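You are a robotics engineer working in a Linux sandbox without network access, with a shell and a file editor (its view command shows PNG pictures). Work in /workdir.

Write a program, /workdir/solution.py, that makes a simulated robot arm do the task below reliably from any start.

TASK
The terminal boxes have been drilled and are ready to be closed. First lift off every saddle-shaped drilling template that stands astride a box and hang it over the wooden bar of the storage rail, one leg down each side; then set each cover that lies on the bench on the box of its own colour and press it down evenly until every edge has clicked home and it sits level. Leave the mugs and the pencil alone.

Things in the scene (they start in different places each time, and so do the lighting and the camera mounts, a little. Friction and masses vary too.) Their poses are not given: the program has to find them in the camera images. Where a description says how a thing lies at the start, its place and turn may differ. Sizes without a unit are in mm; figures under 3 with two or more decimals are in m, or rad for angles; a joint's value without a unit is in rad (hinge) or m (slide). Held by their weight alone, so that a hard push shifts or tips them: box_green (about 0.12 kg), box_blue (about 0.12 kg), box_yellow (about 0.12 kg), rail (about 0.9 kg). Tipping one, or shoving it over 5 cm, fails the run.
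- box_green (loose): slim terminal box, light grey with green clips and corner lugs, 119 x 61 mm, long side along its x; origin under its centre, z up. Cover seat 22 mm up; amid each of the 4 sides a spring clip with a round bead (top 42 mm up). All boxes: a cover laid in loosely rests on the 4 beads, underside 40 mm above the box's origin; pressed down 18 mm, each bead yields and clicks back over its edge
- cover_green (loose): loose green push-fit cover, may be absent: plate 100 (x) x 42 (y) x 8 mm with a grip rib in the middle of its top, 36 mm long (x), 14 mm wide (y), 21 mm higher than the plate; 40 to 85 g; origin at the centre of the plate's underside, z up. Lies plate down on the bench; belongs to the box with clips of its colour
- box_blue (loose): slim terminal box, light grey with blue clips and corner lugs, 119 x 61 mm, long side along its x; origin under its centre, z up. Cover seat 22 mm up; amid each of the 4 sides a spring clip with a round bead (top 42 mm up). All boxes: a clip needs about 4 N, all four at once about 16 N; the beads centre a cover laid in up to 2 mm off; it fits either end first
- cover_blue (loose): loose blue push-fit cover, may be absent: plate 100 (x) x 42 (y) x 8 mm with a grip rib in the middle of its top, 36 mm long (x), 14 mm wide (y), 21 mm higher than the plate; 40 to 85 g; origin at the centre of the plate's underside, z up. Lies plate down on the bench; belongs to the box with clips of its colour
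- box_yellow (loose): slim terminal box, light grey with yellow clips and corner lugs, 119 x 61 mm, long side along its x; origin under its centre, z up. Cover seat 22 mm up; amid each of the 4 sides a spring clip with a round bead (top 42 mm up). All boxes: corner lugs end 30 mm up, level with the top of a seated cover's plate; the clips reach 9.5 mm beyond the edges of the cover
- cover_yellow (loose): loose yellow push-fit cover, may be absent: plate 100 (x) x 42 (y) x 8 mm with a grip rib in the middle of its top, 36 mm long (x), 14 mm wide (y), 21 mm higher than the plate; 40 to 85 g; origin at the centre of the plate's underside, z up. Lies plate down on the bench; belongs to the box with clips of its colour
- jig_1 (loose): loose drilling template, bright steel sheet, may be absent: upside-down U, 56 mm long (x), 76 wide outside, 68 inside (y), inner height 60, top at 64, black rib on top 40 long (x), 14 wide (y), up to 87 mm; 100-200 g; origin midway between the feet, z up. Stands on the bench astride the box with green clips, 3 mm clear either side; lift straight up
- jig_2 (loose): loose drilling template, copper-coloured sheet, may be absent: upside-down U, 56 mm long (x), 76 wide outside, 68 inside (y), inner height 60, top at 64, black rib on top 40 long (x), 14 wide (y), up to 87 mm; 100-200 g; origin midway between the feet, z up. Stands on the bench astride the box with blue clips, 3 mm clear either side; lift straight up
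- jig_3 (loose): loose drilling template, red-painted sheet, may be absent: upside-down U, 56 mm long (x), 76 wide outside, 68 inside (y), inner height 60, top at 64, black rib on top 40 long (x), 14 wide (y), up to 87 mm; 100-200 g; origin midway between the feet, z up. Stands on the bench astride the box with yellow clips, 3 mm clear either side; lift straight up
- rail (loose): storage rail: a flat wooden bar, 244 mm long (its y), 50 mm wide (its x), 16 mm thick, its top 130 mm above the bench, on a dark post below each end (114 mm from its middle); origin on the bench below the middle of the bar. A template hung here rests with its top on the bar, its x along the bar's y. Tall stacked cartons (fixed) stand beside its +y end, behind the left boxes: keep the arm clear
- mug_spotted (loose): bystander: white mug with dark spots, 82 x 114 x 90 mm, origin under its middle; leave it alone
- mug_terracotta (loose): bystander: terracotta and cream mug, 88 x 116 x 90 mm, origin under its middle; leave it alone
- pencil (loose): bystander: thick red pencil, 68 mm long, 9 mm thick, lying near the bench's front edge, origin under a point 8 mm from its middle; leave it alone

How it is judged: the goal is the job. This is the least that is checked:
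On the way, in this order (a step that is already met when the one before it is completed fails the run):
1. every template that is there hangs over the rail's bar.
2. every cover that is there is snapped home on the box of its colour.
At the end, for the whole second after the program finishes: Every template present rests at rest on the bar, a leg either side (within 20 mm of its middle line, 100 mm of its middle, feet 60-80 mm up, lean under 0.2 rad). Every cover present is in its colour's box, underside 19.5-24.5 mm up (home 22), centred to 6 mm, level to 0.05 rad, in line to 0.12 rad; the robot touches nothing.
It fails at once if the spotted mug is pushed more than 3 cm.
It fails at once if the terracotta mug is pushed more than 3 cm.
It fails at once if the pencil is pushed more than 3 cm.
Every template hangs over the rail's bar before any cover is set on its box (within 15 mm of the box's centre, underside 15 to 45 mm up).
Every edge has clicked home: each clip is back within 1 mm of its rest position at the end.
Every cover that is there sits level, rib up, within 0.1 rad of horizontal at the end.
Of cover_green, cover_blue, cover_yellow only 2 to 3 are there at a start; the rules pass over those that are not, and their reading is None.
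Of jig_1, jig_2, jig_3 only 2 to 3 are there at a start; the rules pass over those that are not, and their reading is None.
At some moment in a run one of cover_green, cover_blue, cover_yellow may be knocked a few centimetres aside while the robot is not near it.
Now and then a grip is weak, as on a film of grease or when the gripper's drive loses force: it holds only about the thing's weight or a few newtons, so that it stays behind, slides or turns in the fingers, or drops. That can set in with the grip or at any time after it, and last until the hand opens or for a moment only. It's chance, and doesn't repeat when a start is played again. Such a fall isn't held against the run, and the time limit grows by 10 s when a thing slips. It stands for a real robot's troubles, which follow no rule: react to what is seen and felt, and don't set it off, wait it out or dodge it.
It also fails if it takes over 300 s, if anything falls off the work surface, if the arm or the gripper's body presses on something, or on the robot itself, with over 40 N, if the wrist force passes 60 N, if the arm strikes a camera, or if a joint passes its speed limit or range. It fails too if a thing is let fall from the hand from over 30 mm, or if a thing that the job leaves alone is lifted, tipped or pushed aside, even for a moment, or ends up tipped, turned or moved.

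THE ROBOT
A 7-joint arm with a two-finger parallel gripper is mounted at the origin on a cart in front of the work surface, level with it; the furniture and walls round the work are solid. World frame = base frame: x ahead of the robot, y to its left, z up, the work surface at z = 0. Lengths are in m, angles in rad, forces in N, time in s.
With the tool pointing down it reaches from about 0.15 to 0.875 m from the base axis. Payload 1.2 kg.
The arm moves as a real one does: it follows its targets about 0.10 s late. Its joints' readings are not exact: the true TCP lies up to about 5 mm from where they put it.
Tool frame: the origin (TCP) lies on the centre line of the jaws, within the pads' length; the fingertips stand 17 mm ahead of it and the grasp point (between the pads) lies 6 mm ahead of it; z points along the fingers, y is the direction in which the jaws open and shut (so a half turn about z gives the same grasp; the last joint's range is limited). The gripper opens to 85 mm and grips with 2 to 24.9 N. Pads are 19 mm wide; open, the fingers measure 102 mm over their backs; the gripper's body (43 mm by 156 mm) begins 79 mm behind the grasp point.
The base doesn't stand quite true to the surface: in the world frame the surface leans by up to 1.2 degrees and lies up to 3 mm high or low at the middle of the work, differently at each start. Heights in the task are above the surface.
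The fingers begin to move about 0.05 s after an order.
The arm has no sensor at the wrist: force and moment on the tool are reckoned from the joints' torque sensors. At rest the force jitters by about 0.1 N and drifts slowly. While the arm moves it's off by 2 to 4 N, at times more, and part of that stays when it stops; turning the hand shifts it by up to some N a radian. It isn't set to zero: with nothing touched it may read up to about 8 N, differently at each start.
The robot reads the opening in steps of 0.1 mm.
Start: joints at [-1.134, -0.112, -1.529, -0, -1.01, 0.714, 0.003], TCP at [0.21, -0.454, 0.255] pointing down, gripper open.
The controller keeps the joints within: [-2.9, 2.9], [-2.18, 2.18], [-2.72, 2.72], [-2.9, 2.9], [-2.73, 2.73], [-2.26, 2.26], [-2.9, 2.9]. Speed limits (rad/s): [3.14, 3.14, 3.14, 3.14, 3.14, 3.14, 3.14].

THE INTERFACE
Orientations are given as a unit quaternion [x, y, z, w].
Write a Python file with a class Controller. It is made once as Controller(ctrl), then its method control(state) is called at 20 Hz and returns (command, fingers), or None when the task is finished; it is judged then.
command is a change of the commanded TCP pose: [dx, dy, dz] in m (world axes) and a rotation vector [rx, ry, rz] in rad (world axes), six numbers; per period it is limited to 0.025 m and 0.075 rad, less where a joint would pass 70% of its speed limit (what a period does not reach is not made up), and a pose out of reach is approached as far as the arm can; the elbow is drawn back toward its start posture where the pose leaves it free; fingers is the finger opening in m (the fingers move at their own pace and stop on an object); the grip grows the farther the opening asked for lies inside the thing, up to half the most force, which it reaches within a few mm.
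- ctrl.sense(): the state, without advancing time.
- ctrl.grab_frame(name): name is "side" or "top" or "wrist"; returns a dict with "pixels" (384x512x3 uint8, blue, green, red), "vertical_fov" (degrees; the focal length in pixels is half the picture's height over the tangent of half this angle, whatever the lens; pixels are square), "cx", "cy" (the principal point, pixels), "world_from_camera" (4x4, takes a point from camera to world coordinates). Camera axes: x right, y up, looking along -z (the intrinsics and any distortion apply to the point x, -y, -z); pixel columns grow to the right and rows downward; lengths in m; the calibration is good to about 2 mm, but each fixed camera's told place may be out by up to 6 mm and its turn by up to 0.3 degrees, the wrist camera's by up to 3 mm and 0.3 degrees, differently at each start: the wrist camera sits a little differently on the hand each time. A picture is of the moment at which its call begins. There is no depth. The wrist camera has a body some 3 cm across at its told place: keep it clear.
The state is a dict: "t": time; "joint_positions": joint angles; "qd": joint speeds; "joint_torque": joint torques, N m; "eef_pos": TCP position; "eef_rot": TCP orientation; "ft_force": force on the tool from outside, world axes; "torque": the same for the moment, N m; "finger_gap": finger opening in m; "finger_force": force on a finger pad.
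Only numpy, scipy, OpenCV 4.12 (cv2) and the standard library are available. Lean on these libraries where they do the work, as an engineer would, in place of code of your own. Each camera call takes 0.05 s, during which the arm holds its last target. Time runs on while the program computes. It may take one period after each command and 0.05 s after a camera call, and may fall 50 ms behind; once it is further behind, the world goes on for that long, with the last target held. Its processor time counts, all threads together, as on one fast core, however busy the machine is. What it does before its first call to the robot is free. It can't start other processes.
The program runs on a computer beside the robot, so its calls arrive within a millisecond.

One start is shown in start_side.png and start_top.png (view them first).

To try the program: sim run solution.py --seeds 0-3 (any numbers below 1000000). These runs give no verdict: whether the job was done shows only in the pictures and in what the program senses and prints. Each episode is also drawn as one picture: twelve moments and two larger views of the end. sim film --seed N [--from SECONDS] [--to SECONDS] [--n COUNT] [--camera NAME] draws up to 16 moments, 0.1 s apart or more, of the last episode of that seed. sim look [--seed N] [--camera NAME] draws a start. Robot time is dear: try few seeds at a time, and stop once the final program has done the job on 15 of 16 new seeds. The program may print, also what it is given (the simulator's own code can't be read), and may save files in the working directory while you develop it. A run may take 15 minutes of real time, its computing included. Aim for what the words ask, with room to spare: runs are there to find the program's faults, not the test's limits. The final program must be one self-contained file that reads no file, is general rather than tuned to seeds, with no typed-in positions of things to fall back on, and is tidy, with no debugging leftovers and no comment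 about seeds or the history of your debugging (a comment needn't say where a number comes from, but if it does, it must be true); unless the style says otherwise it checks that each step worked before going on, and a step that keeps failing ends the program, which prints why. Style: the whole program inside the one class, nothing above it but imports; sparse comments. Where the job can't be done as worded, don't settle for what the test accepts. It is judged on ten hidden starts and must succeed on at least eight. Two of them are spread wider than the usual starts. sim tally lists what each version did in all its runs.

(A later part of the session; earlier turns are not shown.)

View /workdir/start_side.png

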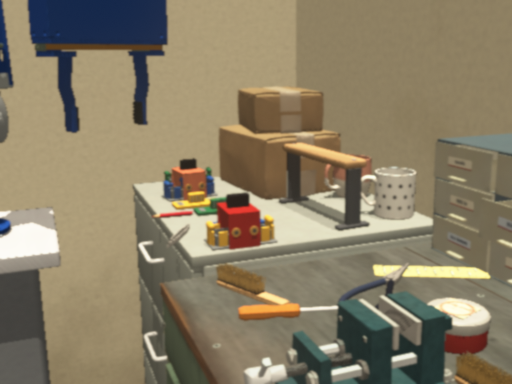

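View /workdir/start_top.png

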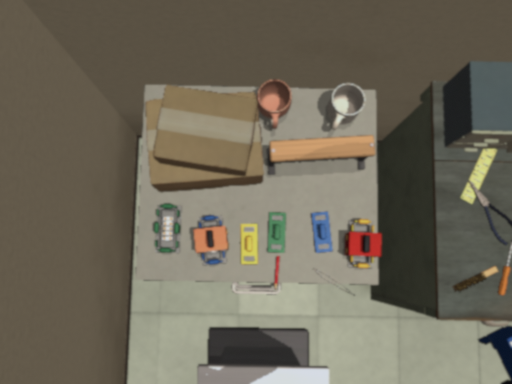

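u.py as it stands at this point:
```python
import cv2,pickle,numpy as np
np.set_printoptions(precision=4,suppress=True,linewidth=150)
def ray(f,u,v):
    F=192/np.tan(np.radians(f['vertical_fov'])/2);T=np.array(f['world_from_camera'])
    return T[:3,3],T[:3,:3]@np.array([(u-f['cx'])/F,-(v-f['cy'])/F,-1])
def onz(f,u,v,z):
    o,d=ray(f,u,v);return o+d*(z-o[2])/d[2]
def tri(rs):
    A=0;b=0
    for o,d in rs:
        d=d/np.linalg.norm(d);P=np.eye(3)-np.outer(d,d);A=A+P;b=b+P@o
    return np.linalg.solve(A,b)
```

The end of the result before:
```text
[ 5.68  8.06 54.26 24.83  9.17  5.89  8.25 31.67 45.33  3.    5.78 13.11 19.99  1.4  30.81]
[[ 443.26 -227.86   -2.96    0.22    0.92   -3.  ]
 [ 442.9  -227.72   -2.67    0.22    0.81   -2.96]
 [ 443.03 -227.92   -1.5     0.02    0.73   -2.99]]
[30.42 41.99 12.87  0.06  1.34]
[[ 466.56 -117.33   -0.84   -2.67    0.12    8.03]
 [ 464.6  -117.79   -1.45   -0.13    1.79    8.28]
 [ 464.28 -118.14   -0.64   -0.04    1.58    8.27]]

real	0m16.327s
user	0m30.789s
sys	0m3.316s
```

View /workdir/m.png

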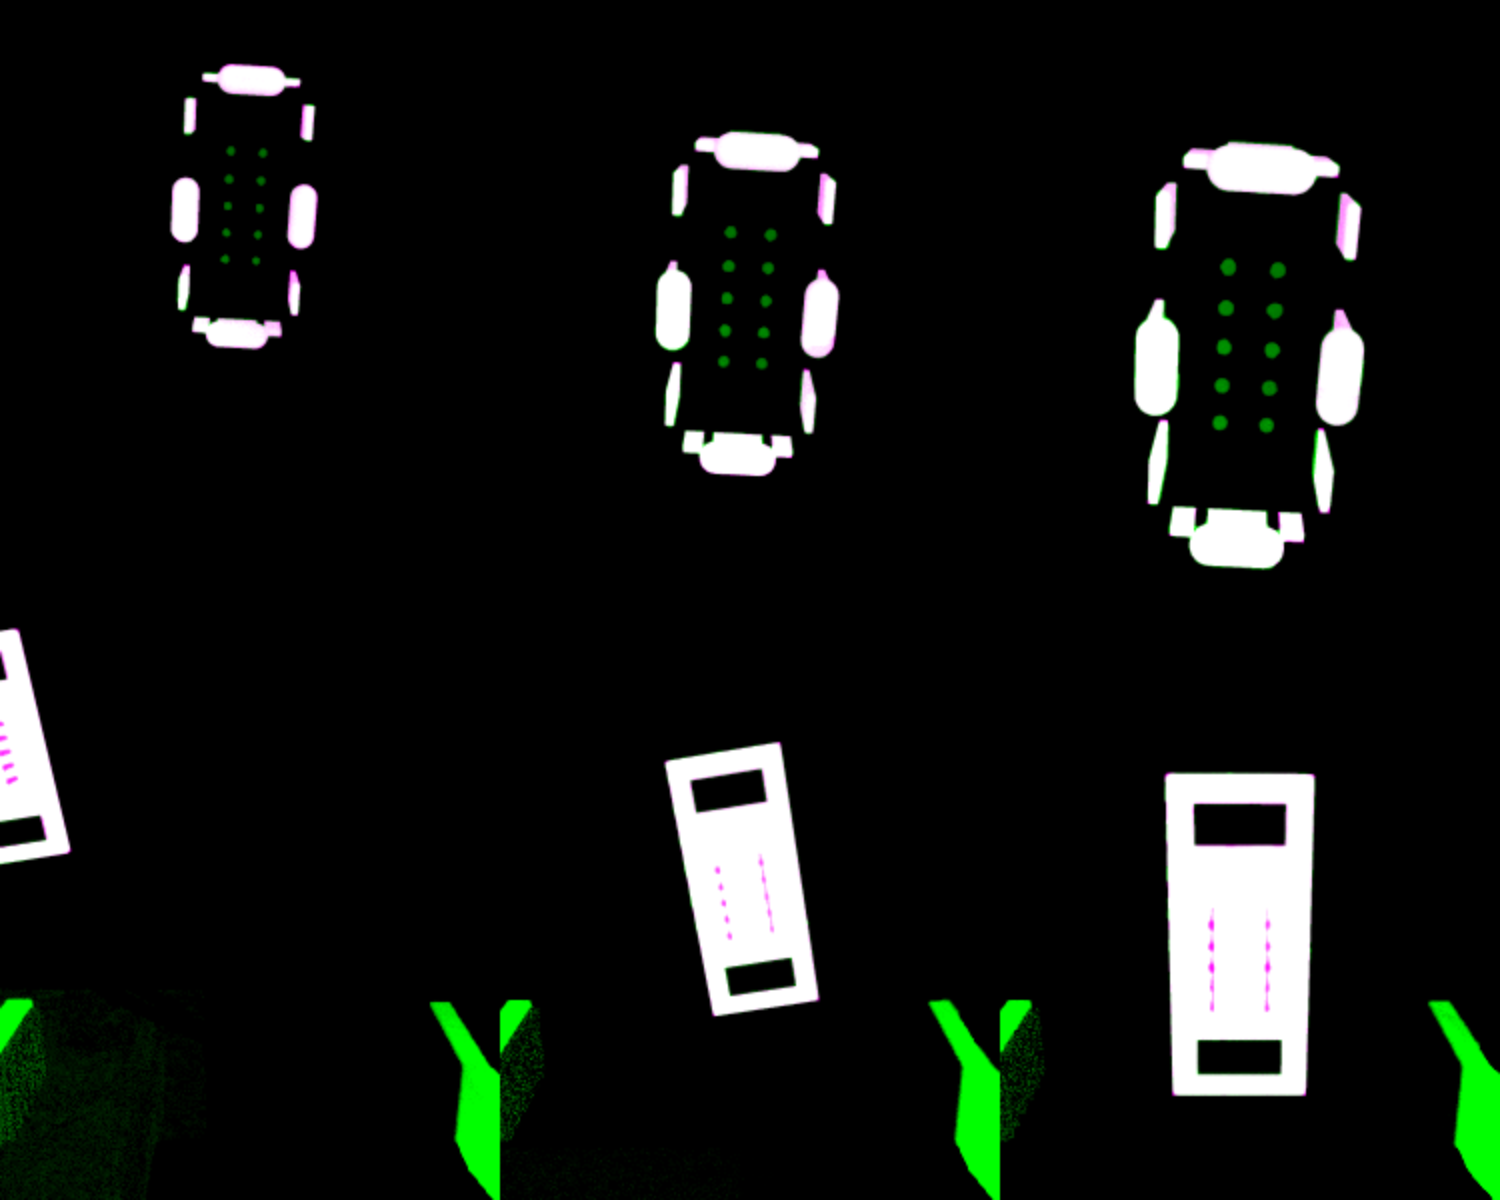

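```bash
cd /workdir; cat > solution.py <<'E'
import itertools

import cv2
import numpy as np
from scipy.optimize import approx_fprime, least_squares
from scipy.spatial.transform import Rotation


class Controller:
    """Hangs the templates on the rail, then snaps each cover onto its box.

    The top camera finds things roughly; their poses come from fitting rendered
    silhouettes to wrist pictures. Poses are 4x4 matrices in m, shapes are in mm.
    """

    class Failed(Exception):
        pass

    class Lost(Exception):
        pass

    DT = 0.05
    TRIES = 4
    COLOURS = ("green", "blue", "yellow")
    OPEN = 0.085
    LEAN = 0.26  # leaning back keeps the wrist camera above the thing being handled
    TIP_CORNER = (-0.0048, -0.0190)  # lowest fingertip edge from the TCP (out, up) when leaning
    SEARCH = (0.29, 0.82, -0.32, 0.36)  # x and y range searched in the top picture
    PARK = (0.23, -0.22, 0.25)  # out of the top camera's way
    PLANE = {"rib": 0.080, "rail": 0.125, "cover": 0.008, "box": 0.034}
    SLOTS = (0.068, 0.0, -0.068)
    HUNG = 0.070
    SEAT = 0.022

    def __init__(self, ctrl):
        cv2.setNumThreads(1)
        self.shapes = self.make_shapes()
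        self.ctrl = ctrl
        self.state = ctrl.sense()
        self.target = self.hand()
        self.fingers = self.OPEN
        self.holding = False
        self.mount_error = np.zeros(3)
        self.rail = None
        self.plan = self.job()

    def control(self, state):
        self.state = state
        try:
            return next(self.plan), self.fingers
        except StopIteration:
            print(f"done after {state['t']:.0f} s")
        except self.Failed as why:
            print(f"stopped after {state['t']:.0f} s: {why}")
        return None

    # ---- geometry

    @staticmethod
    def pose(xyz=(0, 0, 0), rotvec=(0, 0, 0)):
        T = np.eye(4)
        T[:3, :3] = Rotation.from_rotvec(rotvec).as_matrix()
        T[:3, 3] = xyz
        return T

    @staticmethod
    def between(A, B):
        """Shift and turn, in world axes, that take pose A to pose B."""
        turn = Rotation.from_matrix(B[:3, :3] @ A[:3, :3].T).as_rotvec()
        return np.r_[B[:3, 3] - A[:3, 3], turn]

    def moved(self, T, change):
        out = self.pose(rotvec=change[3:]) @ T
        out[:3, 3] = T[:3, 3] + change[:3]
        return out

    def raised(self, T, dz):
        return self.pose((0, 0, dz)) @ T

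    def at_height(self, T, z):
        return self.raised(T, z - T[2, 3])

    @staticmethod
    def yaw(T):
        return np.arctan2(T[1, 0], T[0, 0])

    @staticmethod
    def tilt(T):
        return np.arccos(min(T[2, 2], 1.0))

    def levelled(self, T):
        return self.pose(T[:3, 3], (0, 0, self.yaw(T)))

    def hand(self):
        return self.pose(self.state["eef_pos"], Rotation.from_quat(self.state["eef_rot"]).as_rotvec())

    def hand_over(self, T, out, up):
        """Hand pose with the lowest fingertip edge at (out, 0, up) in the frame T."""
        tcp = (out - self.TIP_CORNER[0], 0, up - self.TIP_CORNER[1])
        return T @ self.pose(tcp, (0, np.pi - self.LEAN, 0))

    # ---- shapes: lists of (convex point set, shade), painted in order

    @staticmethod
    def block(x, y, z):
        return np.array(list(itertools.product(x, y, z)), float)

    def make_shapes(self):
        block = self.block
        ball = Rotation.create_group("I").apply([[0.2, 0.1, 0.975], [0.5, 0.0, 0.866]][0])
        ball = np.vstack([ball, Rotation.from_rotvec([0.3, 0.2, 0.1]).apply(ball)])
        posts, beads = [], []
        for s in (1, -1):
            beads.append(np.vstack([5.7 * ball + (s * 54.2, t * 8.0, 36.3) for t in (1, -1)]))
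            beads.append(np.vstack([5.7 * ball + (t * 8.0, s * 24.9, 36.3) for t in (1, -1)]))
            posts += [((s * 55.9, s * 58.3), (-9.2, 9.2), 36), ((-9.2, 9.2), (s * 26.9, s * 29.3), 36)]
            for t in (1, -1):
                posts += [((t * 31.7, t * 45.3), (s * 24.0, s * 26.8), 30.5),
                          ((s * 53.0, s * 55.8), (t * 13.1, t * 20.0), 30.5)]
        box = [(block(x, y, (3, 22)), 1) for x, y, _ in posts]
        box.append((block((-51.4, 51.4), (-22.4, 22.4), (22,)), 0))
        box += [(block(x, y, (22, top)), 1) for x, y, top in posts] + [(bead, 1) for bead in beads]
        cover = [(block((-50, 50), (-21, 21), (1.2, 6.8)), 1)]
        cover += [(block((s * 30.4, s * 42.0), (-12.9, 12.9), (8,)), 0) for s in (1, -1)]
        cover.append((block((-17, 17), (-7, 7), (8, 28)), 1))
        corners = block((-17, 17), (-4, 4), (65, 84))
        rib = [((corners[:, None] + 3.1 * ball).reshape(-1, 3), 1)]
        rail = [(block((-122, 122), (-25, 25), (116, 128)), 1)]
        return {"box": box, "cover": cover, "rib": rib, "rail": rail}

    @staticmethod
    def paint(layers, size):
        """Anti-aliased silhouette of [(shape, 3x4 projection)] in a picture of size (w, h)."""
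        fine = 4
        canvas = np.zeros((size[1] * fine, size[0] * fine), np.uint8)
        for shape, P in layers:
            for points, shade in shape:
                q = points @ (P[:, :3].T / 1000) + P[:, 3]
                uv = (q[:, :2] / np.maximum(q[:, 2:], 0.01) + 0.5) * fine - 0.5
                hull = cv2.convexHull(np.rint(uv * 16).astype(np.int32))
                cv2.fillConvexPoly(canvas, hull, 255 * shade, cv2.LINE_8, 4)
        return cv2.resize(canvas, size, interpolation=cv2.INTER_AREA).astype(np.float32) / 255

    @staticmethod
    def project(P, xyz):
        q = np.asarray(xyz) @ P[:, :3].T + P[:, 3]
        return q[..., :2] / q[..., 2:]

    # ---- vision

    def picture(self, camera):
        frame = self.ctrl.grab_frame(camera)
        image = frame["pixels"].astype(np.float32) + 1
        sample = image[::4, ::4].reshape(-1, 3)
        grey = sample[(np.ptp(sample, axis=1) < 0.2 * sample.max(1)) & (sample.max(1) > 50)]
        if len(grey):
            image /= np.median(grey / grey.mean(1, keepdims=True), axis=0)
        f = image.shape[0] / 2 / np.tan(np.radians(frame["vertical_fov"]) / 2)
        K = np.array([[f, 0, -frame["cx"]], [0, -f, -frame["cy"]], [0, 0, -1]])
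        place, size = np.array(frame["world_from_camera"], float), image.shape[1::-1]
        hand = self.hand()
        if camera == "wrist":
            place[:3, 3] += hand[:3, :3] @ self.mount_error
        P = K @ np.linalg.inv(place)[:3]
        free = np.ones(image.shape[:2], np.float32)
        if camera == "wrist":
            free = np.float32(self.paint([(self.finger_shape(), P @ hand)], size) == 0)
        return {"image": image, "P": P, "free": free, "hand": hand}

    def finger_shape(self):
        inner = self.state["finger_gap"] * 500 - 0.7
        sections = [(12, 9.5, 18), (12.5, 10, -6), (14, 20, -27), (15, 20, -62)]
        shape = [(self.block((-23, 23), (-90, 90), (-58, -80)), 1)]
        for s in (1, -1):
            rings = [self.block((-w, w), (s * inner, s * (inner + t)), (z,)) for w, t, z in sections]
            shape += [(np.vstack(pair), 1) for pair in zip(rings, rings[1:])]
        return shape

    @staticmethod
    def likeness(view, colour):
        """How much each pixel has the colour, from 0 to 1."""
        if colour not in view:
            b, g, r = cv2.split(view["image"])
            value = np.maximum(np.maximum(b, g), r)
            if colour == "black":
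                width = 15 if view["free"].all() else 51
                around = cv2.morphologyEx(value, cv2.MORPH_CLOSE, np.ones((width, width), np.uint8))
                level, low, high = 1 - value / around, 0.45, 0.68
            else:
                excess, low, high = {"green": (g - np.maximum(r, b), 0.05, 0.17),
                                     "blue": (b - np.maximum(g, r), 0.08, 0.26),
                                     "yellow": (np.minimum(g, r) - b, 0.15, 0.40),
                                     "wood": (r - b, 0.12, 0.30)}[colour]
                level = excess / (value + 15)
            view[colour] = np.clip((level - low) / (high - low), 0, 1)
        return view[colour]

    def detect(self, view, kind, colour, area=SEARCH, z=0.0, count=1):
        """Best template matches [(score, pose)] of a level thing standing at height z."""
        cell, margin = 0.002, {"rail": 70, "rib": 16}.get(kind, 36)
        x0, y0 = area[0] - margin * cell, area[2] - margin * cell
        size = tuple(int((area[i + 1] - area[i]) / cell) + 2 * margin + 1 for i in (0, 2))
        to_world = np.array([[cell, 0, x0], [0, cell, y0], [0, 0, z + self.PLANE[kind]], [0, 0, 1]])
        seen = cv2.warpPerspective(self.likeness(view, colour) * view["free"], view["P"] @ to_world, size,
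                                   flags=cv2.INTER_LINEAR | cv2.WARP_INVERSE_MAP)
        from_above = np.array([[1 / cell, 0, 0, margin], [0, 1 / cell, 0, margin], [0, 0, 0, 1]])
        yaws = np.radians(np.arange(-120, -59, 3) if kind == "rail" else np.arange(-90, 90, 6))
        scores = []
        for yaw in yaws:
            model = self.paint([(self.shapes[kind], from_above @ self.pose(rotvec=(0, 0, yaw)))],
                               (2 * margin + 1,) * 2)
            ring = cv2.dilate(model, np.ones((7, 7), np.uint8)) - model
            if kind == "box":
                ring[margin - 8:margin + 9, margin - 8:margin + 9] = 1
            kernel = model / model.sum() - 0.8 * ring / ring.sum()
            scores.append(cv2.matchTemplate(seen, kernel, cv2.TM_CCORR))
        scores = np.array(scores)
        found = []
        for _ in range(count):
            k, j, i = np.unravel_index(scores.argmax(), scores.shape)
            found.append((scores[k, j, i], self.pose((area[0] + i * cell, area[2] + j * cell, z), (0, 0, yaws[k]))))
            scores[:, max(j - 20, 0):j + 21, max(i - 20, 0):i + 21] = -1
        return found

    def fit(self, views, kind, colour, T, axes=(0, 1, 2, 5), box=None):
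        """Refine pose T along the given own axes; returns (pose, match from 0 to 1)."""
        axes = list(axes)
        unit = np.array([0.001] * 3 + [0.005 if kind == "rail" else 0.02] * 3)
        pivot = self.pose((0, 0, self.PLANE[kind]))
        backdrop = [] if box is None else [(self.shapes["box"], box)]
        points = np.vstack([p for p, _ in self.shapes[kind]]) / 1000

        def shifted(x):
            change = np.zeros(6)
            change[axes] = x * unit[axes]
            return T @ pivot @ self.pose(change[:3], change[3:]) @ np.linalg.inv(pivot)

        def render(x, P, size):
            return self.paint([(s, P @ at) for s, at in backdrop + [(self.shapes[kind], shifted(x))]], size)

        def window(view, x, reach):
            uv = self.project(view["P"] @ shifted(x), points)
            limit = np.array(view["free"].shape[::-1])
            low = np.clip(uv.min(0) - reach - 2, 0, limit - 8).astype(int)
            high = np.clip(uv.max(0) + reach + 2, low + 8, limit).astype(int)
            crop = np.s_[low[1]:high[1], low[0]:high[0]]
            P = np.array([[1, 0, -low[0]], [0, 1, -low[1]], [0, 0, 1]]) @ view["P"]
            size = tuple(int(n) for n in high - low)
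            body = self.paint([(self.shapes[kind], P @ shifted(x))], size)
            weight = np.ceil(cv2.dilate(body, np.ones((2 * reach + 1,) * 2, np.uint8))) * view["free"][crop]
            return P, size, self.likeness(view, colour)[crop], weight, body

        def residual(x, windows, blur):
            step = int(blur + 1)
            errors = [cv2.GaussianBlur((render(x, P, size) - seen) * weight, (0, 0), blur)[::step, ::step].ravel()
                      for P, size, seen, weight, _ in windows]
            return np.concatenate(errors + [0.02 * x])

        x = np.zeros(len(axes))
        for blur, reach, probe in ((3.5, 12, 0.8), (1.2, 5, 0.25)):
            args = ([window(view, x, reach) for view in views], blur)
            x = least_squares(residual, x, lambda x, *a: approx_fprime(x, residual, probe, *a),
                              args=args, x_scale=5.0, ftol=3e-3, max_nfev=8).x
        windows = [window(view, x, 3) for view in views]
        wrong = sum((abs(render(x, P, size) - seen) * weight).sum() for P, size, seen, weight, _ in windows)
        area = sum((body * weight).sum() for _, _, _, weight, body in windows)
        return shifted(x), 1 - (wrong + 50) / (area + 50)

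    def calibrate_wrist(self):
        """Correct the wrist camera's told place from where it sees the open fingertips."""
        view = self.picture("wrist")
        blue, P = self.likeness(view, "blue"), view["P"] @ view["hand"]
        half = self.state["finger_gap"] / 2 + 0.0052
        tips = np.array([[-0.0105, s * half, 0.017] for s in (1, -1)])
        seen = []
        for u, v in np.rint(self.project(P, tips)).astype(int):
            widths = blue[v - 16:v + 20, u - 26:u + 27].sum(1)
            row = len(widths) - np.argmax(widths[::-1] < 2)
            if not 1 < row < len(widths) - 4:
                raise self.Failed("the wrist camera does not see the fingertips")
            top = v - 16 + row + 1.5 - widths[row - 1:row + 2].sum() / widths[row + 2]
            strip = cv2.getRectSubPix(blue, (53, 3), (float(u), float(top + 2))).sum(0)
            seen.append((u + np.average(np.arange(-26, 27), weights=strip), top))
        self.mount_error = least_squares(lambda d: (self.project(P, tips - d) - seen).ravel(), np.zeros(3)).x

    # ---- motion

    def command(self, T):
        change = self.between(self.target, T)
        self.target = T
        yield change
        if self.holding and self.state["finger_gap"] < 0.009:
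            self.holding = False
            raise self.Lost

    def wait(self, ticks):
        for _ in range(ticks):
            yield from self.command(self.target)

    def move(self, T, speed=0.3):
        start = self.target
        change = self.between(start, T)
        length, angle = np.linalg.norm(change[:3]), np.linalg.norm(change[3:])
        time = max(1.57 * length / speed, 1.57 * angle / 1.1, np.sqrt(length / 0.16), 0.2)
        for u in np.linspace(0, 1, int(time / self.DT) + 2)[1:]:
            yield from self.command(self.moved(start, change * (1 - np.cos(np.pi * u)) / 2))

    def rest(self):
        yield from self.wait(3)
        for _ in range(12):
            before = self.state["eef_pos"]
            yield from self.wait(2)
            if np.linalg.norm(self.state["eef_pos"] - before) < 0.0003:
                return

    def align(self, T, tolerance=0.0004):
        """Bring the measured hand pose onto T."""
        for _ in range(5):
            yield from self.rest()
            error = self.between(self.hand(), T)
            if np.linalg.norm(error[:3]) < tolerance and np.linalg.norm(error[3:]) < 0.006:
                return
            yield from self.move(self.moved(self.target, error), 0.05)

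    def slide(self, dz, speed, limit=np.inf):
        """Move straight up or down; stops and returns True if pushed back by more than limit."""
        line, start = self.hand()[:3, 3], self.state["ft_force"][2]
        pace = 0.0
        for _ in range(int(abs(dz) / speed / self.DT) + 30):
            left = np.sign(dz) * (line[2] + dz - self.state["eef_pos"][2]) - 0.1 * pace
            if self.state["ft_force"][2] - start > limit:
                return True
            if left < 0.0002:
                break
            pace = min(speed, pace + 0.004, 0.004 + 3 * left)
            drift = np.clip(0.15 * (line - self.state["eef_pos"])[:2], -0.0003, 0.0003)
            yield from self.command(self.pose((*drift, np.sign(dz) * pace * self.DT)) @ self.target)
        return False

    def set_fingers(self, opening):
        self.holding = False
        self.fingers = opening
        yield from self.wait(3)
        for _ in range(20):
            before = self.state["finger_gap"]
            yield from self.wait(2)
            if abs(self.state["finger_gap"] - before) < 0.0003:
                return

    def travel(self, T, clearance):
        """Go to T, passing over the bench with the TCP no lower than clearance."""
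        if self.target[2, 3] < clearance - 0.005:
            yield from self.move(self.at_height(self.target, clearance))
        yield from self.move(self.at_height(T, max(T[2, 3], clearance)))
        if T[2, 3] < clearance:
            yield from self.move(T)

    def look(self, T, up, clearance=0.0):
        """Wrist picture from straight above T, with the fingertips up above it."""
        yield from self.travel(self.hand_over(self.levelled(T), -0.042, up), clearance)
        yield from self.rest()
        return self.picture("wrist")

    def overview(self):
        self.fingers = self.OPEN
        yield from self.move(self.at_height(self.target, max(self.target[2, 3], 0.2)))
        yield from self.move(self.hand_over(self.pose(self.PARK), 0, 0))
        yield from self.wait(3)
        return self.picture("top")

    def grasp(self, T, up):
        """From just above a rib: go down, close, and tell whether it is between the pads."""
        grip = self.hand_over(T, -0.006, up)
        above = self.raised(grip, 0.027)
        yield from self.move(self.moved(self.target, self.between(self.hand(), above)), 0.1)
        yield from self.align(above, 0.0006)
        if (yield from self.slide(grip[2, 3] - self.state["eef_pos"][2], 0.035, 6.0)):
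            yield from self.slide(0.001, 0.02)
            if self.state["eef_pos"][2] > grip[2, 3] + 0.008:
                return False
        yield from self.set_fingers(0.0)
        self.holding = 0.012 < self.state["finger_gap"] < 0.017
        return self.holding

    def release(self, opening):
        yield from self.set_fingers(opening)
        yield from self.slide(0.03, 0.06)

    @staticmethod
    def near(T, radius):
        return T[0, 3] - radius, T[0, 3] + radius, T[1, 3] - radius, T[1, 3] + radius

    # ---- templates; the rail's frame has x along the bar, pointing away from the cartons

    def measure_rail(self, top):
        score, rail = self.detect(top, "rail", "wood")[0]
        if score < 0.4:
            raise self.Failed("the rail is not to be seen")
        facing = rail @ self.pose(rotvec=(0, 0, np.pi / 2))
        view = yield from self.look(facing, 0.25)
        self.rail, match = self.fit([view], "rail", "wood", rail)
        if match < 0.6 or np.linalg.norm(self.between(rail, self.rail)[:3]) > 0.035:
            raise self.Failed("the rail could not be measured")
        yield from self.move(self.pose((-0.13, 0, 0)) @ self.target)

    def find_templates(self, top):
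        """Poses of the templates on the bench, right to left, and places along the bar of those on it."""
        to_rail = np.linalg.inv(self.rail)
        standing, hung = [], []
        for score, T in self.detect(top, "rib", "black", z=self.rail[2, 3] + self.HUNG, count=8):
            along, across = (to_rail @ T)[:2, 3]
            if score > 0.45 and abs(across) < 0.025 and abs(along) < 0.105:
                hung.append(along)
        for score, T in self.detect(top, "rib", "black", count=8):
            along, across = (to_rail @ T)[:2, 3]
            if score > 0.45 and across < -0.075 and abs(T[1, 3]) < 0.33:
                standing.append(T)
        return sorted(standing, key=lambda T: T[1, 3]), hung

    def pick_template(self, guess):
        self.fingers = self.OPEN
        first = yield from self.look(guess, 0.15, 0.165)
        T = self.detect(first, "rib", "black", self.near(guess, 0.03))[0][1]
        T, match = self.fit([first], "rib", "black", T, (0, 1, 5))
        if match < 0.4:
            return None
        self.fingers = 0.05
        yield from self.move(self.hand_over(T, -0.006, 0.11))
        yield from self.rest()
        T, match = self.fit([first, self.picture("wrist")], "rib", "black", T)
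        if match < 0.5:
            return None
        self.fingers = 0.034
        if (yield from self.grasp(T, 0.0665)):
            return T
        yield from self.release(0.034)
        return None

    def hang(self, T, along):
        """Carry the gripped template from T to the bar, and check that it hangs there."""
        grip = np.linalg.inv(T) @ self.hand()
        slot = self.rail @ self.pose((-along, 0, self.HUNG))
        front = slot @ self.pose((0, -0.15, 0))
        yield from self.slide(0.048, 0.04)
        yield from self.move(self.raised(self.target, 0.022))
        yield from self.move(self.at_height(front, T[2, 3] + 0.07) @ grip)
        over = self.raised(slot, 0.08) @ grip
        yield from self.move(over @ np.linalg.inv(grip) @ self.pose((0, -0.095, 0)) @ grip)
        yield from self.move(over)
        yield from self.align(over, 0.002)
        yield from self.slide(-0.06, 0.06, 8.0)
        landed = yield from self.slide(-0.032, 0.025, 4.0)
        yield from self.release(0.034)
        self.fingers = 0.06
        yield from self.move(self.raised(self.target, 0.02))
        yield from self.rest()
        seen, match = self.fit([self.picture("wrist")], "rib", "black", slot, (0, 1, 5))
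        return landed and match > 0.4 and np.linalg.norm(self.between(slot, seen)[:2]) < 0.015

    def leave_rail(self):
        across = (np.linalg.inv(self.rail) @ self.target)[1, 3]
        if across > -0.14:
            yield from self.move(self.at_height(self.target, max(self.target[2, 3], self.rail[2, 3] + 0.2)))
            yield from self.move(self.pose(-(0.15 + across) * self.rail[:3, 1]) @ self.target)

    def hang_templates(self, top):
        standing, hung = self.find_templates(top)
        total = len(standing)
        for _ in range(self.TRIES + 1):
            for guess in standing:
                free = [s for s in self.SLOTS if all(abs(s + h) > 0.058 for h in hung)]
                if not free:
                    raise self.Failed("no room is left on the rail")
                try:
                    T = yield from self.pick_template(guess)
                    good = T is not None and (yield from self.hang(T, free[0]))
                except self.Lost:
                    print("a template slipped from the fingers")
                    good = False
                yield from self.leave_rail()
                if not good:
                    break
                hung.append(-free[0])
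            top = yield from self.overview()
            standing, hung = self.find_templates(top)
            if not standing:
                if len(hung) < max(total, 2):
                    raise self.Failed("a template is neither on the rail nor upright on the bench")
                return top
        raise self.Failed("a template could not be hung on the rail")

    # ---- covers

    def measure_box(self, colour, guess):
        self.fingers = self.OPEN
        view = yield from self.look(guess, 0.095, 0.11)
        box = self.detect(view, "box", colour, self.near(guess, 0.03), guess[2, 3])[0][1]
        box, match = self.fit([view], "box", colour, box)
        if match < 0.55:
            raise self.Failed(f"the {colour} box is not clear to be seen")
        return box

    def measure_cover(self, view, colour, guess, box):
        T, match = self.fit([view], "cover", colour, guess, range(6), box)
        if self.tilt(T) < 0.08:
            T, match = self.fit([view], "cover", colour, self.levelled(T), box=box)
        return T, match

    def locate_cover(self, colour, guess, box):
        self.fingers = self.OPEN
        for _ in range(3):
            view = yield from self.look(guess, 0.095 - guess[2, 3] + box[2, 3], 0.11)
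            score, T = self.detect(view, "cover", colour, self.near(guess, 0.09), guess[2, 3])[0]
            if score < 0.35:
                return None
            if np.linalg.norm(self.between(guess, T)[:2]) < 0.025:
                T, match = self.measure_cover(view, colour, T, box)
                return T if match > 0.75 else None
            guess = T
        return None

    def pick_cover(self, colour, T, box):
        self.fingers = 0.06
        yield from self.move(self.hand_over(T, -0.006, 0.045))
        yield from self.rest()
        seen, match = self.measure_cover(self.picture("wrist"), colour, T, box)
        if match < 0.75:
            return None
        yield from self.set_fingers(0.028)
        if (yield from self.grasp(seen, 0.0095)):
            return seen
        yield from self.release(0.028)
        return None

    def in_hand(self, colour, grip, box):
        """The hand's pose in the held cover's frame, as the wrist camera sees it; None if it has turned."""
        view = self.picture("wrist")
        expected = view["hand"] @ np.linalg.inv(grip)
        seen, match = self.fit([view], "cover", colour, expected, (0, 1, 2, 4, 5), box)
        change = self.between(expected, seen)
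        if match < 0.75 or np.linalg.norm(change[3:]) > 0.1 or np.linalg.norm(change[:3]) > 0.005:
            return None
        seen, _ = self.fit([view], "cover", colour, expected, box=box)
        return np.linalg.inv(seen) @ view["hand"]

    def put_back(self, T, grip):
        over = self.at_height(T @ grip, self.target[2, 3])
        yield from self.move(over)
        yield from self.rest()
        yield from self.slide((T @ grip)[2, 3] - self.state["eef_pos"][2] - 0.002, 0.03, 4.0)
        yield from self.release(0.028)

    def press(self, depth):
        """Push down until the force tells of a firm stop, then take the load off."""
        start = self.state["ft_force"][2]
        for _ in range(int((depth + 0.012) / 0.0008)):
            if self.state["ft_force"][2] - start > 26:
                break
            yield from self.command(self.raised(self.target, -0.0008))
        yield from self.wait(4)
        for _ in range(20):
            if self.state["ft_force"][2] - start < 6:
                break
            yield from self.command(self.raised(self.target, 0.0008))

    def fit_cover(self, colour, T, box):
        """Carry the gripped cover from T to its box and press it in."""
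        grip = np.linalg.inv(T) @ self.hand()
        goal = box if box[:3, 0] @ T[:3, 0] > -0.7 else box @ self.pose(rotvec=(0, 0, np.pi))
        carry = max(T[2, 3], box[2, 3]) + 0.065
        yield from self.slide(0.012, 0.04)
        yield from self.move(self.at_height(self.levelled(T), carry) @ grip)
        yield from self.move(self.at_height(goal, carry) @ grip)
        for height in (0.054, 0.047):
            yield from self.rest()
            seen = self.in_hand(colour, grip, box)
            if seen is None:
                print(f"the {colour} cover has shifted in the fingers")
                yield from self.move(self.at_height(goal, carry) @ grip)
                yield from self.put_back(T, grip)
                return T
            grip = seen
            hover = self.raised(goal, height) @ grip
            yield from self.move(self.moved(self.target, self.between(self.hand(), hover)), 0.05)
        yield from self.align(hover)
        yield from self.press(height - self.SEAT)
        yield from self.release(0.018)
        return self.raised(goal, self.SEAT)

    def press_rib(self, T):
        """Press a cover that lies in its box but is not home, on the higher half of its rib."""
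        out = np.clip(0.1 * T[2, 0], -0.012, 0.012)
        above = self.raised(self.hand_over(self.levelled(T @ self.pose((out, 0, 0.029))), 0, 0), 0.01)
        self.fingers = 0.0
        yield from self.move(self.raised(above, 0.01))
        yield from self.set_fingers(0.0)
        yield from self.align(above, 0.001)
        yield from self.press(0.03)
        yield from self.slide(0.03, 0.06)

    def close_box(self, colour, guess, box):
        box = yield from self.measure_box(colour, box)
        for _ in range(2 * self.TRIES):
            T = yield from self.locate_cover(colour, guess, box)
            if T is None:
                top = yield from self.overview()
                guess = self.detect(top, "cover", colour, z=box[2, 3])[0][1]
                continue
            x, y, z = (np.linalg.inv(box) @ T)[:3, 3]
            in_box = np.hypot(x, y) < 0.006 and abs(box[:3, 1] @ T[:3, 0]) < 0.1
            if in_box and z < self.SEAT + 0.004 and self.tilt(T) < 0.08:
                return self.levelled(T)
            guess = T
            if in_box:
                yield from self.press_rib(T)
                continue
            try:
                T = yield from self.pick_cover(colour, T, box)
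                if T is not None:
                    guess = yield from self.fit_cover(colour, T, box)
            except self.Lost:
                print(f"the {colour} cover slipped from the fingers")
                guess = self.pose((*self.state["eef_pos"][:2], box[2, 3]))
        raise self.Failed(f"the {colour} cover could not be snapped home")

    def job(self):
        yield from self.wait(1)
        self.calibrate_wrist()
        top = self.picture("top")
        colours = [c for c in self.COLOURS if self.detect(top, "cover", c)[0][0] > 0.5]
        if len(colours) < 2:
            raise self.Failed("fewer than two covers are to be seen")
        yield from self.measure_rail(top)
        top = yield from self.hang_templates(top)
        for colour in colours:
            cover, box = (self.detect(top, kind, colour)[0][1] for kind in ("cover", "box"))
            yield from self.close_box(colour, cover, box)
        yield from self.move(self.raised(self.target, 0.03))
E
cat > off.py <<'E'
from u import *
import sys,time
from solution import Controller
log,fr=pickle.load(open('d/p1.pkl','rb'))
class Fake:
    def sense(s): return log[0]
    def grab_frame(s,n): return s.f
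k=Fake(); c=Controller(k)
def pic(f,cam='wrist'):
    k.f=f; c.state=f.get('st',log[0]); return c.picture(cam)
def d(T): return np.r_[T[:3,3]*1e3,c.yaw(T),c.tilt(T)].round(3)
E
cat > t1.py <<'E'
from off import *
top=pickle.load(open('d/p0_top.pkl','rb'))
for i in list(range(1,9))+list(range(11,27)):
    v=pic(dict(top,pixels=cv2.imread(f'pics/look_{i}.png')),'top'); t=time.process_time()
    s,c.rail=c.detect(v,'rail','wood')[0]
    out=f'{i} rail {s:.2f} {d(c.rail)[[0,1,3]].round(1)}'
    out+=' cov '+' '.join(f"{c.detect(v,'cover',q)[0][0]:.2f}" for q in c.COLOURS)
    out+=' box '+' '.join('%.2f/%.2f'%tuple(a for a,_ in c.detect(v,'box',q,count=2)) for q in c.COLOURS)
    out+=' rib '+' '.join(f"{a:.2f}({T[0,3]:.2f},{T[1,3]:.2f})" for a,T in c.detect(v,'rib','black',count=6))
    print(out,round(time.process_time()-t,2))
w={f['tag']:f for f in fr if f['cam']=='wrist'}
for tag in ['box200','jig180','rail90','rail0','cov70']:
    pic(w[tag]); c.mount_error=np.zeros(3); c.calibrate_wrist(); print(c.mount_error*1e3)
P=c.pose
for tags,kind,col,T in [(['box130'],'box','yellow',P((.44,-.23,0))),(['cov130'],'cover','blue',P((.46,-.116,0),(0,0,.1))),(['grasp'],'cover','blue',P((.46,-.116,0),(0,0,.1))),(['jig180'],'rib','black',P((.448,.17,0))),(['jig130'],'rib','black',P((.448,.17,0))),(['jig180','jig130'],'rib','black',P((.448,.17,0))),(['jig160'],'rib','black',P((.478,.272,0))),(['rail0'],'rail','wood',P((.67,-.137,0),(0,0,-1.57))),(['rail90'],'rail','wood',P((.67,-.137,0),(0,0,-1.57)))]:
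    vs=[pic(w[t]) for t in tags]; t=time.process_time(); T,m=c.fit(vs,kind,col,T); print(tags,d(T),m,time.process_time()-t)
ims=[]
for t in ['grasp','jig130','jig160','rail0']:
    v=pic(w[t]); ims.append(np.vstack([np.uint8(np.clip(v['image']*(.6+.4*v['free'][...,None])+60*(1-v['free'][...,None])*[0,0,1],0,255)),np.uint8(np.dstack([c.likeness(v,{'g':'blue','j':'black','r':'wood'}[t[0]])]*3)*255)]))
cv2.imwrite('m.png',np.hstack(ims))
E
python3 t1.py
```

View /workdir/m.png

```text
1 rail 0.87 [ 672.  -138.    -1.6] cov 0.79 0.81 0.70 box 0.35/0.22 0.39/0.22 0.55/0.18 rib 0.76(0.48,0.27) 0.71(0.45,0.17) 0.31(0.65,-0.23) 0.28(0.58,0.14) 0.27(0.57,0.24) 0.24(0.57,0.18) 0.42
2 rail 0.88 [ 666.  -128.    -1.5] cov 0.67 0.75 0.69 box 0.45/0.16 0.38/0.24 0.25/0.16 rib 0.78(0.44,-0.23) 0.70(0.45,0.24) 0.52(0.56,0.23) 0.52(0.57,0.13) 0.52(0.64,-0.23) 0.51(0.58,0.03) 0.45
3 rail 0.75 [ 642.  -148.    -1.6] cov 0.37 0.26 0.64 box 0.17/0.10 0.36/0.18 0.23/0.14 rib 0.64(0.46,0.13) 0.62(0.44,0.23) 0.57(0.47,-0.20) 0.44(0.61,-0.23) 0.41(0.62,-0.05) 0.27(0.57,0.14) 0.45
4 rail 0.48 [ 614.  -130.    -1.5] cov 0.60 0.72 0.73 box 0.26/0.15 0.40/0.25 0.31/0.16 rib 0.78(0.44,0.28) 0.74(0.47,-0.20) 0.70(0.42,0.15) 0.47(0.59,-0.23) 0.42(0.58,-0.02) 0.38(0.70,-0.02) 0.4
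5 rail 0.86 [ 644.  -136.    -1.7] cov 0.13 0.79 0.81 box 0.34/0.18 0.32/0.19 0.29/0.21 rib 0.73(0.46,-0.19) 0.68(0.42,0.23) 0.61(0.46,0.13) 0.43(0.63,-0.03) 0.41(0.61,-0.22) 0.39(0.77,-0.21) 0.44
6 rail 0.54 [ 636.  -138.    -1.5] cov 0.35 0.74 0.08 box 0.18/0.10 0.37/0.25 0.25/0.14 rib 0.70(0.43,0.24) 0.63(0.49,-0.19) 0.44(0.43,0.14) 0.14(0.57,0.24) 0.11(0.61,-0.02) 0.11(0.75,-0.18) 0.44
7 rail 0.81 [ 670.  -116.    -1.6] cov 0.07 0.76 0.82 box 0.29/0.14 0.44/0.22 0.65/0.19 rib 0.76(0.46,0.30) 0.66(0.43,0.14) 0.53(0.65,-0.20) 0.53(0.65,-0.01) 0.48(0.72,-0.12) 0.48(0.74,0.01) 0.45
8 rail 0.86 [ 610.  -128.    -1.7] cov 0.13 0.79 0.82 box 0.37/0.18 0.35/0.19 0.35/0.20 rib 0.74(0.43,0.26) 0.74(0.47,-0.19) 0.68(0.45,0.15) 0.43(0.57,-0.22) 0.36(0.59,-0.01) 0.22(0.55,0.14) 0.44
11 rail 0.83 [ 612.  -156.    -1.5] cov 0.50 0.76 0.11 box 0.41/0.15 0.35/0.22 0.31/0.15 rib 0.76(0.48,-0.21) 0.73(0.47,0.26) 0.37(0.58,0.02) 0.37(0.57,0.11) 0.36(0.56,0.22) 0.35(0.58,-0.04) 0.47
12 rail 0.87 [ 608.  -122.    -1.6] cov 0.48 0.77 0.59 box 0.32/0.13 0.35/0.22 0.21/0.13 rib 0.75(0.48,-0.19) 0.55(0.42,0.27) 0.15(0.60,-0.00) 0.13(0.58,-0.21) 0.00(0.61,0.26) 0.00(0.56,0.16) 0.46
13 rail 0.85 [ 588.  -152.    -1.7] cov 0.69 0.72 0.72 box 0.24/0.16 0.36/0.22 0.30/0.16 rib 0.80(0.45,-0.22) 0.79(0.41,0.27) 0.74(0.44,0.17) 0.33(0.55,0.13) 0.33(0.54,0.23) 0.31(0.54,0.17) 0.43
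14 rail 0.72 [ 652.  -112.    -1.7] cov 0.42 0.76 0.74 box 0.19/0.11 0.36/0.22 0.27/0.17 rib 0.74(0.45,-0.20) 0.65(0.42,0.23) 0.63(0.46,0.12) 0.45(0.56,0.24) 0.44(0.57,0.04) 0.43(0.56,0.16) 0.45
15 rail 0.87 [ 610.  -146.    -1.4] cov 0.36 0.75 0.61 box 0.18/0.10 0.40/0.24 0.25/0.17 rib 0.70(0.47,0.25) 0.63(0.46,-0.24) 0.57(0.44,0.13) 0.16(0.59,-0.03) 0.06(0.46,-0.19) 0.06(0.57,0.13) 0.43
16 rail 0.79 [ 642.  -136.    -1.7] cov 0.61 0.75 0.69 box 0.50/0.16 0.39/0.22 0.32/0.16 rib 0.79(0.45,-0.23) 0.70(0.40,0.13) 0.37(0.60,-0.23) 0.32(0.63,-0.02) 0.22(0.45,-0.18) 0.13(0.75,-0.24) 0.42
17 rail 0.41 [ 648.  -138.    -1.4] cov 0.38 0.76 0.59 box 0.16/0.10 0.40/0.22 0.31/0.14 rib 0.65(0.43,0.25) 0.55(0.50,-0.22) 0.43(0.47,0.13) 0.35(0.75,-0.20) 0.31(0.70,-0.15) 0.31(0.64,-0.24) 0.38
18 rail 0.78 [ 672.  -140.    -1.7] cov 0.59 0.76 0.78 box 0.23/0.16 0.36/0.22 0.31/0.17 rib 0.78(0.45,-0.21) 0.72(0.43,0.26) 0.66(0.44,0.15) 0.56(0.73,-0.03) 0.42(0.58,0.03) 0.41(0.57,0.13) 0.4
19 rail 0.83 [ 610.  -152.    -1.6] cov 0.71 0.82 0.70 box 0.58/0.19 0.41/0.22 0.26/0.17 rib 0.74(0.47,-0.22) 0.55(0.44,0.13) 0.16(0.57,0.13) 0.16(0.56,0.23) 0.15(0.57,0.17) 0.10(0.59,0.02) 0.42
20 rail 0.73 [ 632.  -150.    -1.8] cov 0.09 0.75 0.64 box 0.44/0.16 0.33/0.23 0.22/0.15 rib 0.78(0.45,0.25) 0.67(0.44,0.11) 0.36(0.59,-0.24) 0.30(0.63,-0.05) 0.22(0.44,0.20) 0.20(0.56,0.12) 0.43
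21 rail 0.83 [ 596.  -136.    -1.6] cov 0.09 0.75 0.72 box 0.41/0.15 0.35/0.22 0.20/0.17 rib 0.68(0.45,0.25) 0.41(0.45,0.15) 0.29(0.59,-0.02) 0.28(0.76,-0.19) 0.24(0.76,-0.07) 0.22(0.57,-0.22) 0.43
22 rail 0.77 [ 648.  -122.    -1.6] cov 0.36 0.75 0.11 box 0.14/0.13 0.38/0.23 0.30/0.15 rib 0.78(0.44,0.29) 0.59(0.42,0.15) 0.44(0.46,-0.18) 0.26(0.39,0.29) 0.24(0.63,-0.00) 0.17(0.41,-0.18) 0.39
23 rail 0.75 [ 632.  -128.    -1.5] cov 0.42 0.76 0.08 box 0.21/0.12 0.70/0.23 0.25/0.13 rib 0.75(0.42,-0.17) 0.51(0.43,0.27) 0.33(0.56,0.04) 0.32(0.54,0.24) 0.32(0.55,0.14) 0.31(0.55,0.20) 0.41
24 rail 0.80 [ 614.  -142.    -1.8] cov 0.76 0.79 0.11 box 0.59/0.25 0.33/0.22 0.29/0.16 rib 0.74(0.44,0.26) 0.68(0.43,0.15) 0.34(0.57,-0.23) 0.29(0.61,-0.04) 0.28(0.44,0.21) 0.22(0.54,0.23) 0.39
25 rail 0.86 [ 658.  -126.    -1.4] cov 0.77 0.80 0.10 box 0.27/0.18 0.36/0.22 0.27/0.15 rib 0.75(0.46,-0.16) 0.74(0.47,0.29) 0.65(0.48,0.17) 0.39(0.70,-0.14) 0.29(0.43,0.29) 0.28(0.71,-0.19) 0.41
26 rail 0.43 [446.  166.   -1.6] cov 0.45 0.74 0.10 box 0.24/0.12 0.38/0.23 0.30/0.16 rib 0.73(0.45,0.25) 0.68(0.45,0.15) 0.58(0.47,-0.20) 0.56(0.57,0.22) 0.52(0.58,0.02) 0.46(0.76,-0.21) 0.4
[-1.1461 -2.2378  2.8025]
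[-1.292  -2.388   2.6122]
[-1.5657 -2.3643  2.4705]
[-1.3231 -2.4651  2.9667]
[-1.2907 -2.3767  2.5945]
['box130'] [ 444.71  -230.205   -4.588   -0.059    0.   ] 0.91421384 0.070209414999999
['cov130'] [ 466.264 -120.181   -2.834    0.164    0.   ] 0.96441865 0.021632347000000607
['grasp'] [ 465.963 -116.68    -1.801    0.171    0.   ] 0.9684405 0.040883441000000076
['jig180'] [444.261 168.478 -16.975  -0.107   0.   ] 0.7702372 0.02246674799999937
['jig130'] [447.504 168.231  -4.426  -0.11    0.   ] 0.85245466 0.02270681799999963
['jig180', 'jig130'] [446.448 168.297  -8.123  -0.11    0.   ] 0.824574 0.04990131799999986
['jig160'] [459.806 272.838 -65.063  -0.053   0.   ] 0.4454592 0.023358577999999852
['rail0'] [ 679.571 -130.917   13.653   -1.555    0.   ] 0.8799438 0.05219592999999989
['rail90'] [ 676.992 -119.85    -6.121   -1.566    0.   ] 0.9529079 0.04912535799999951
```

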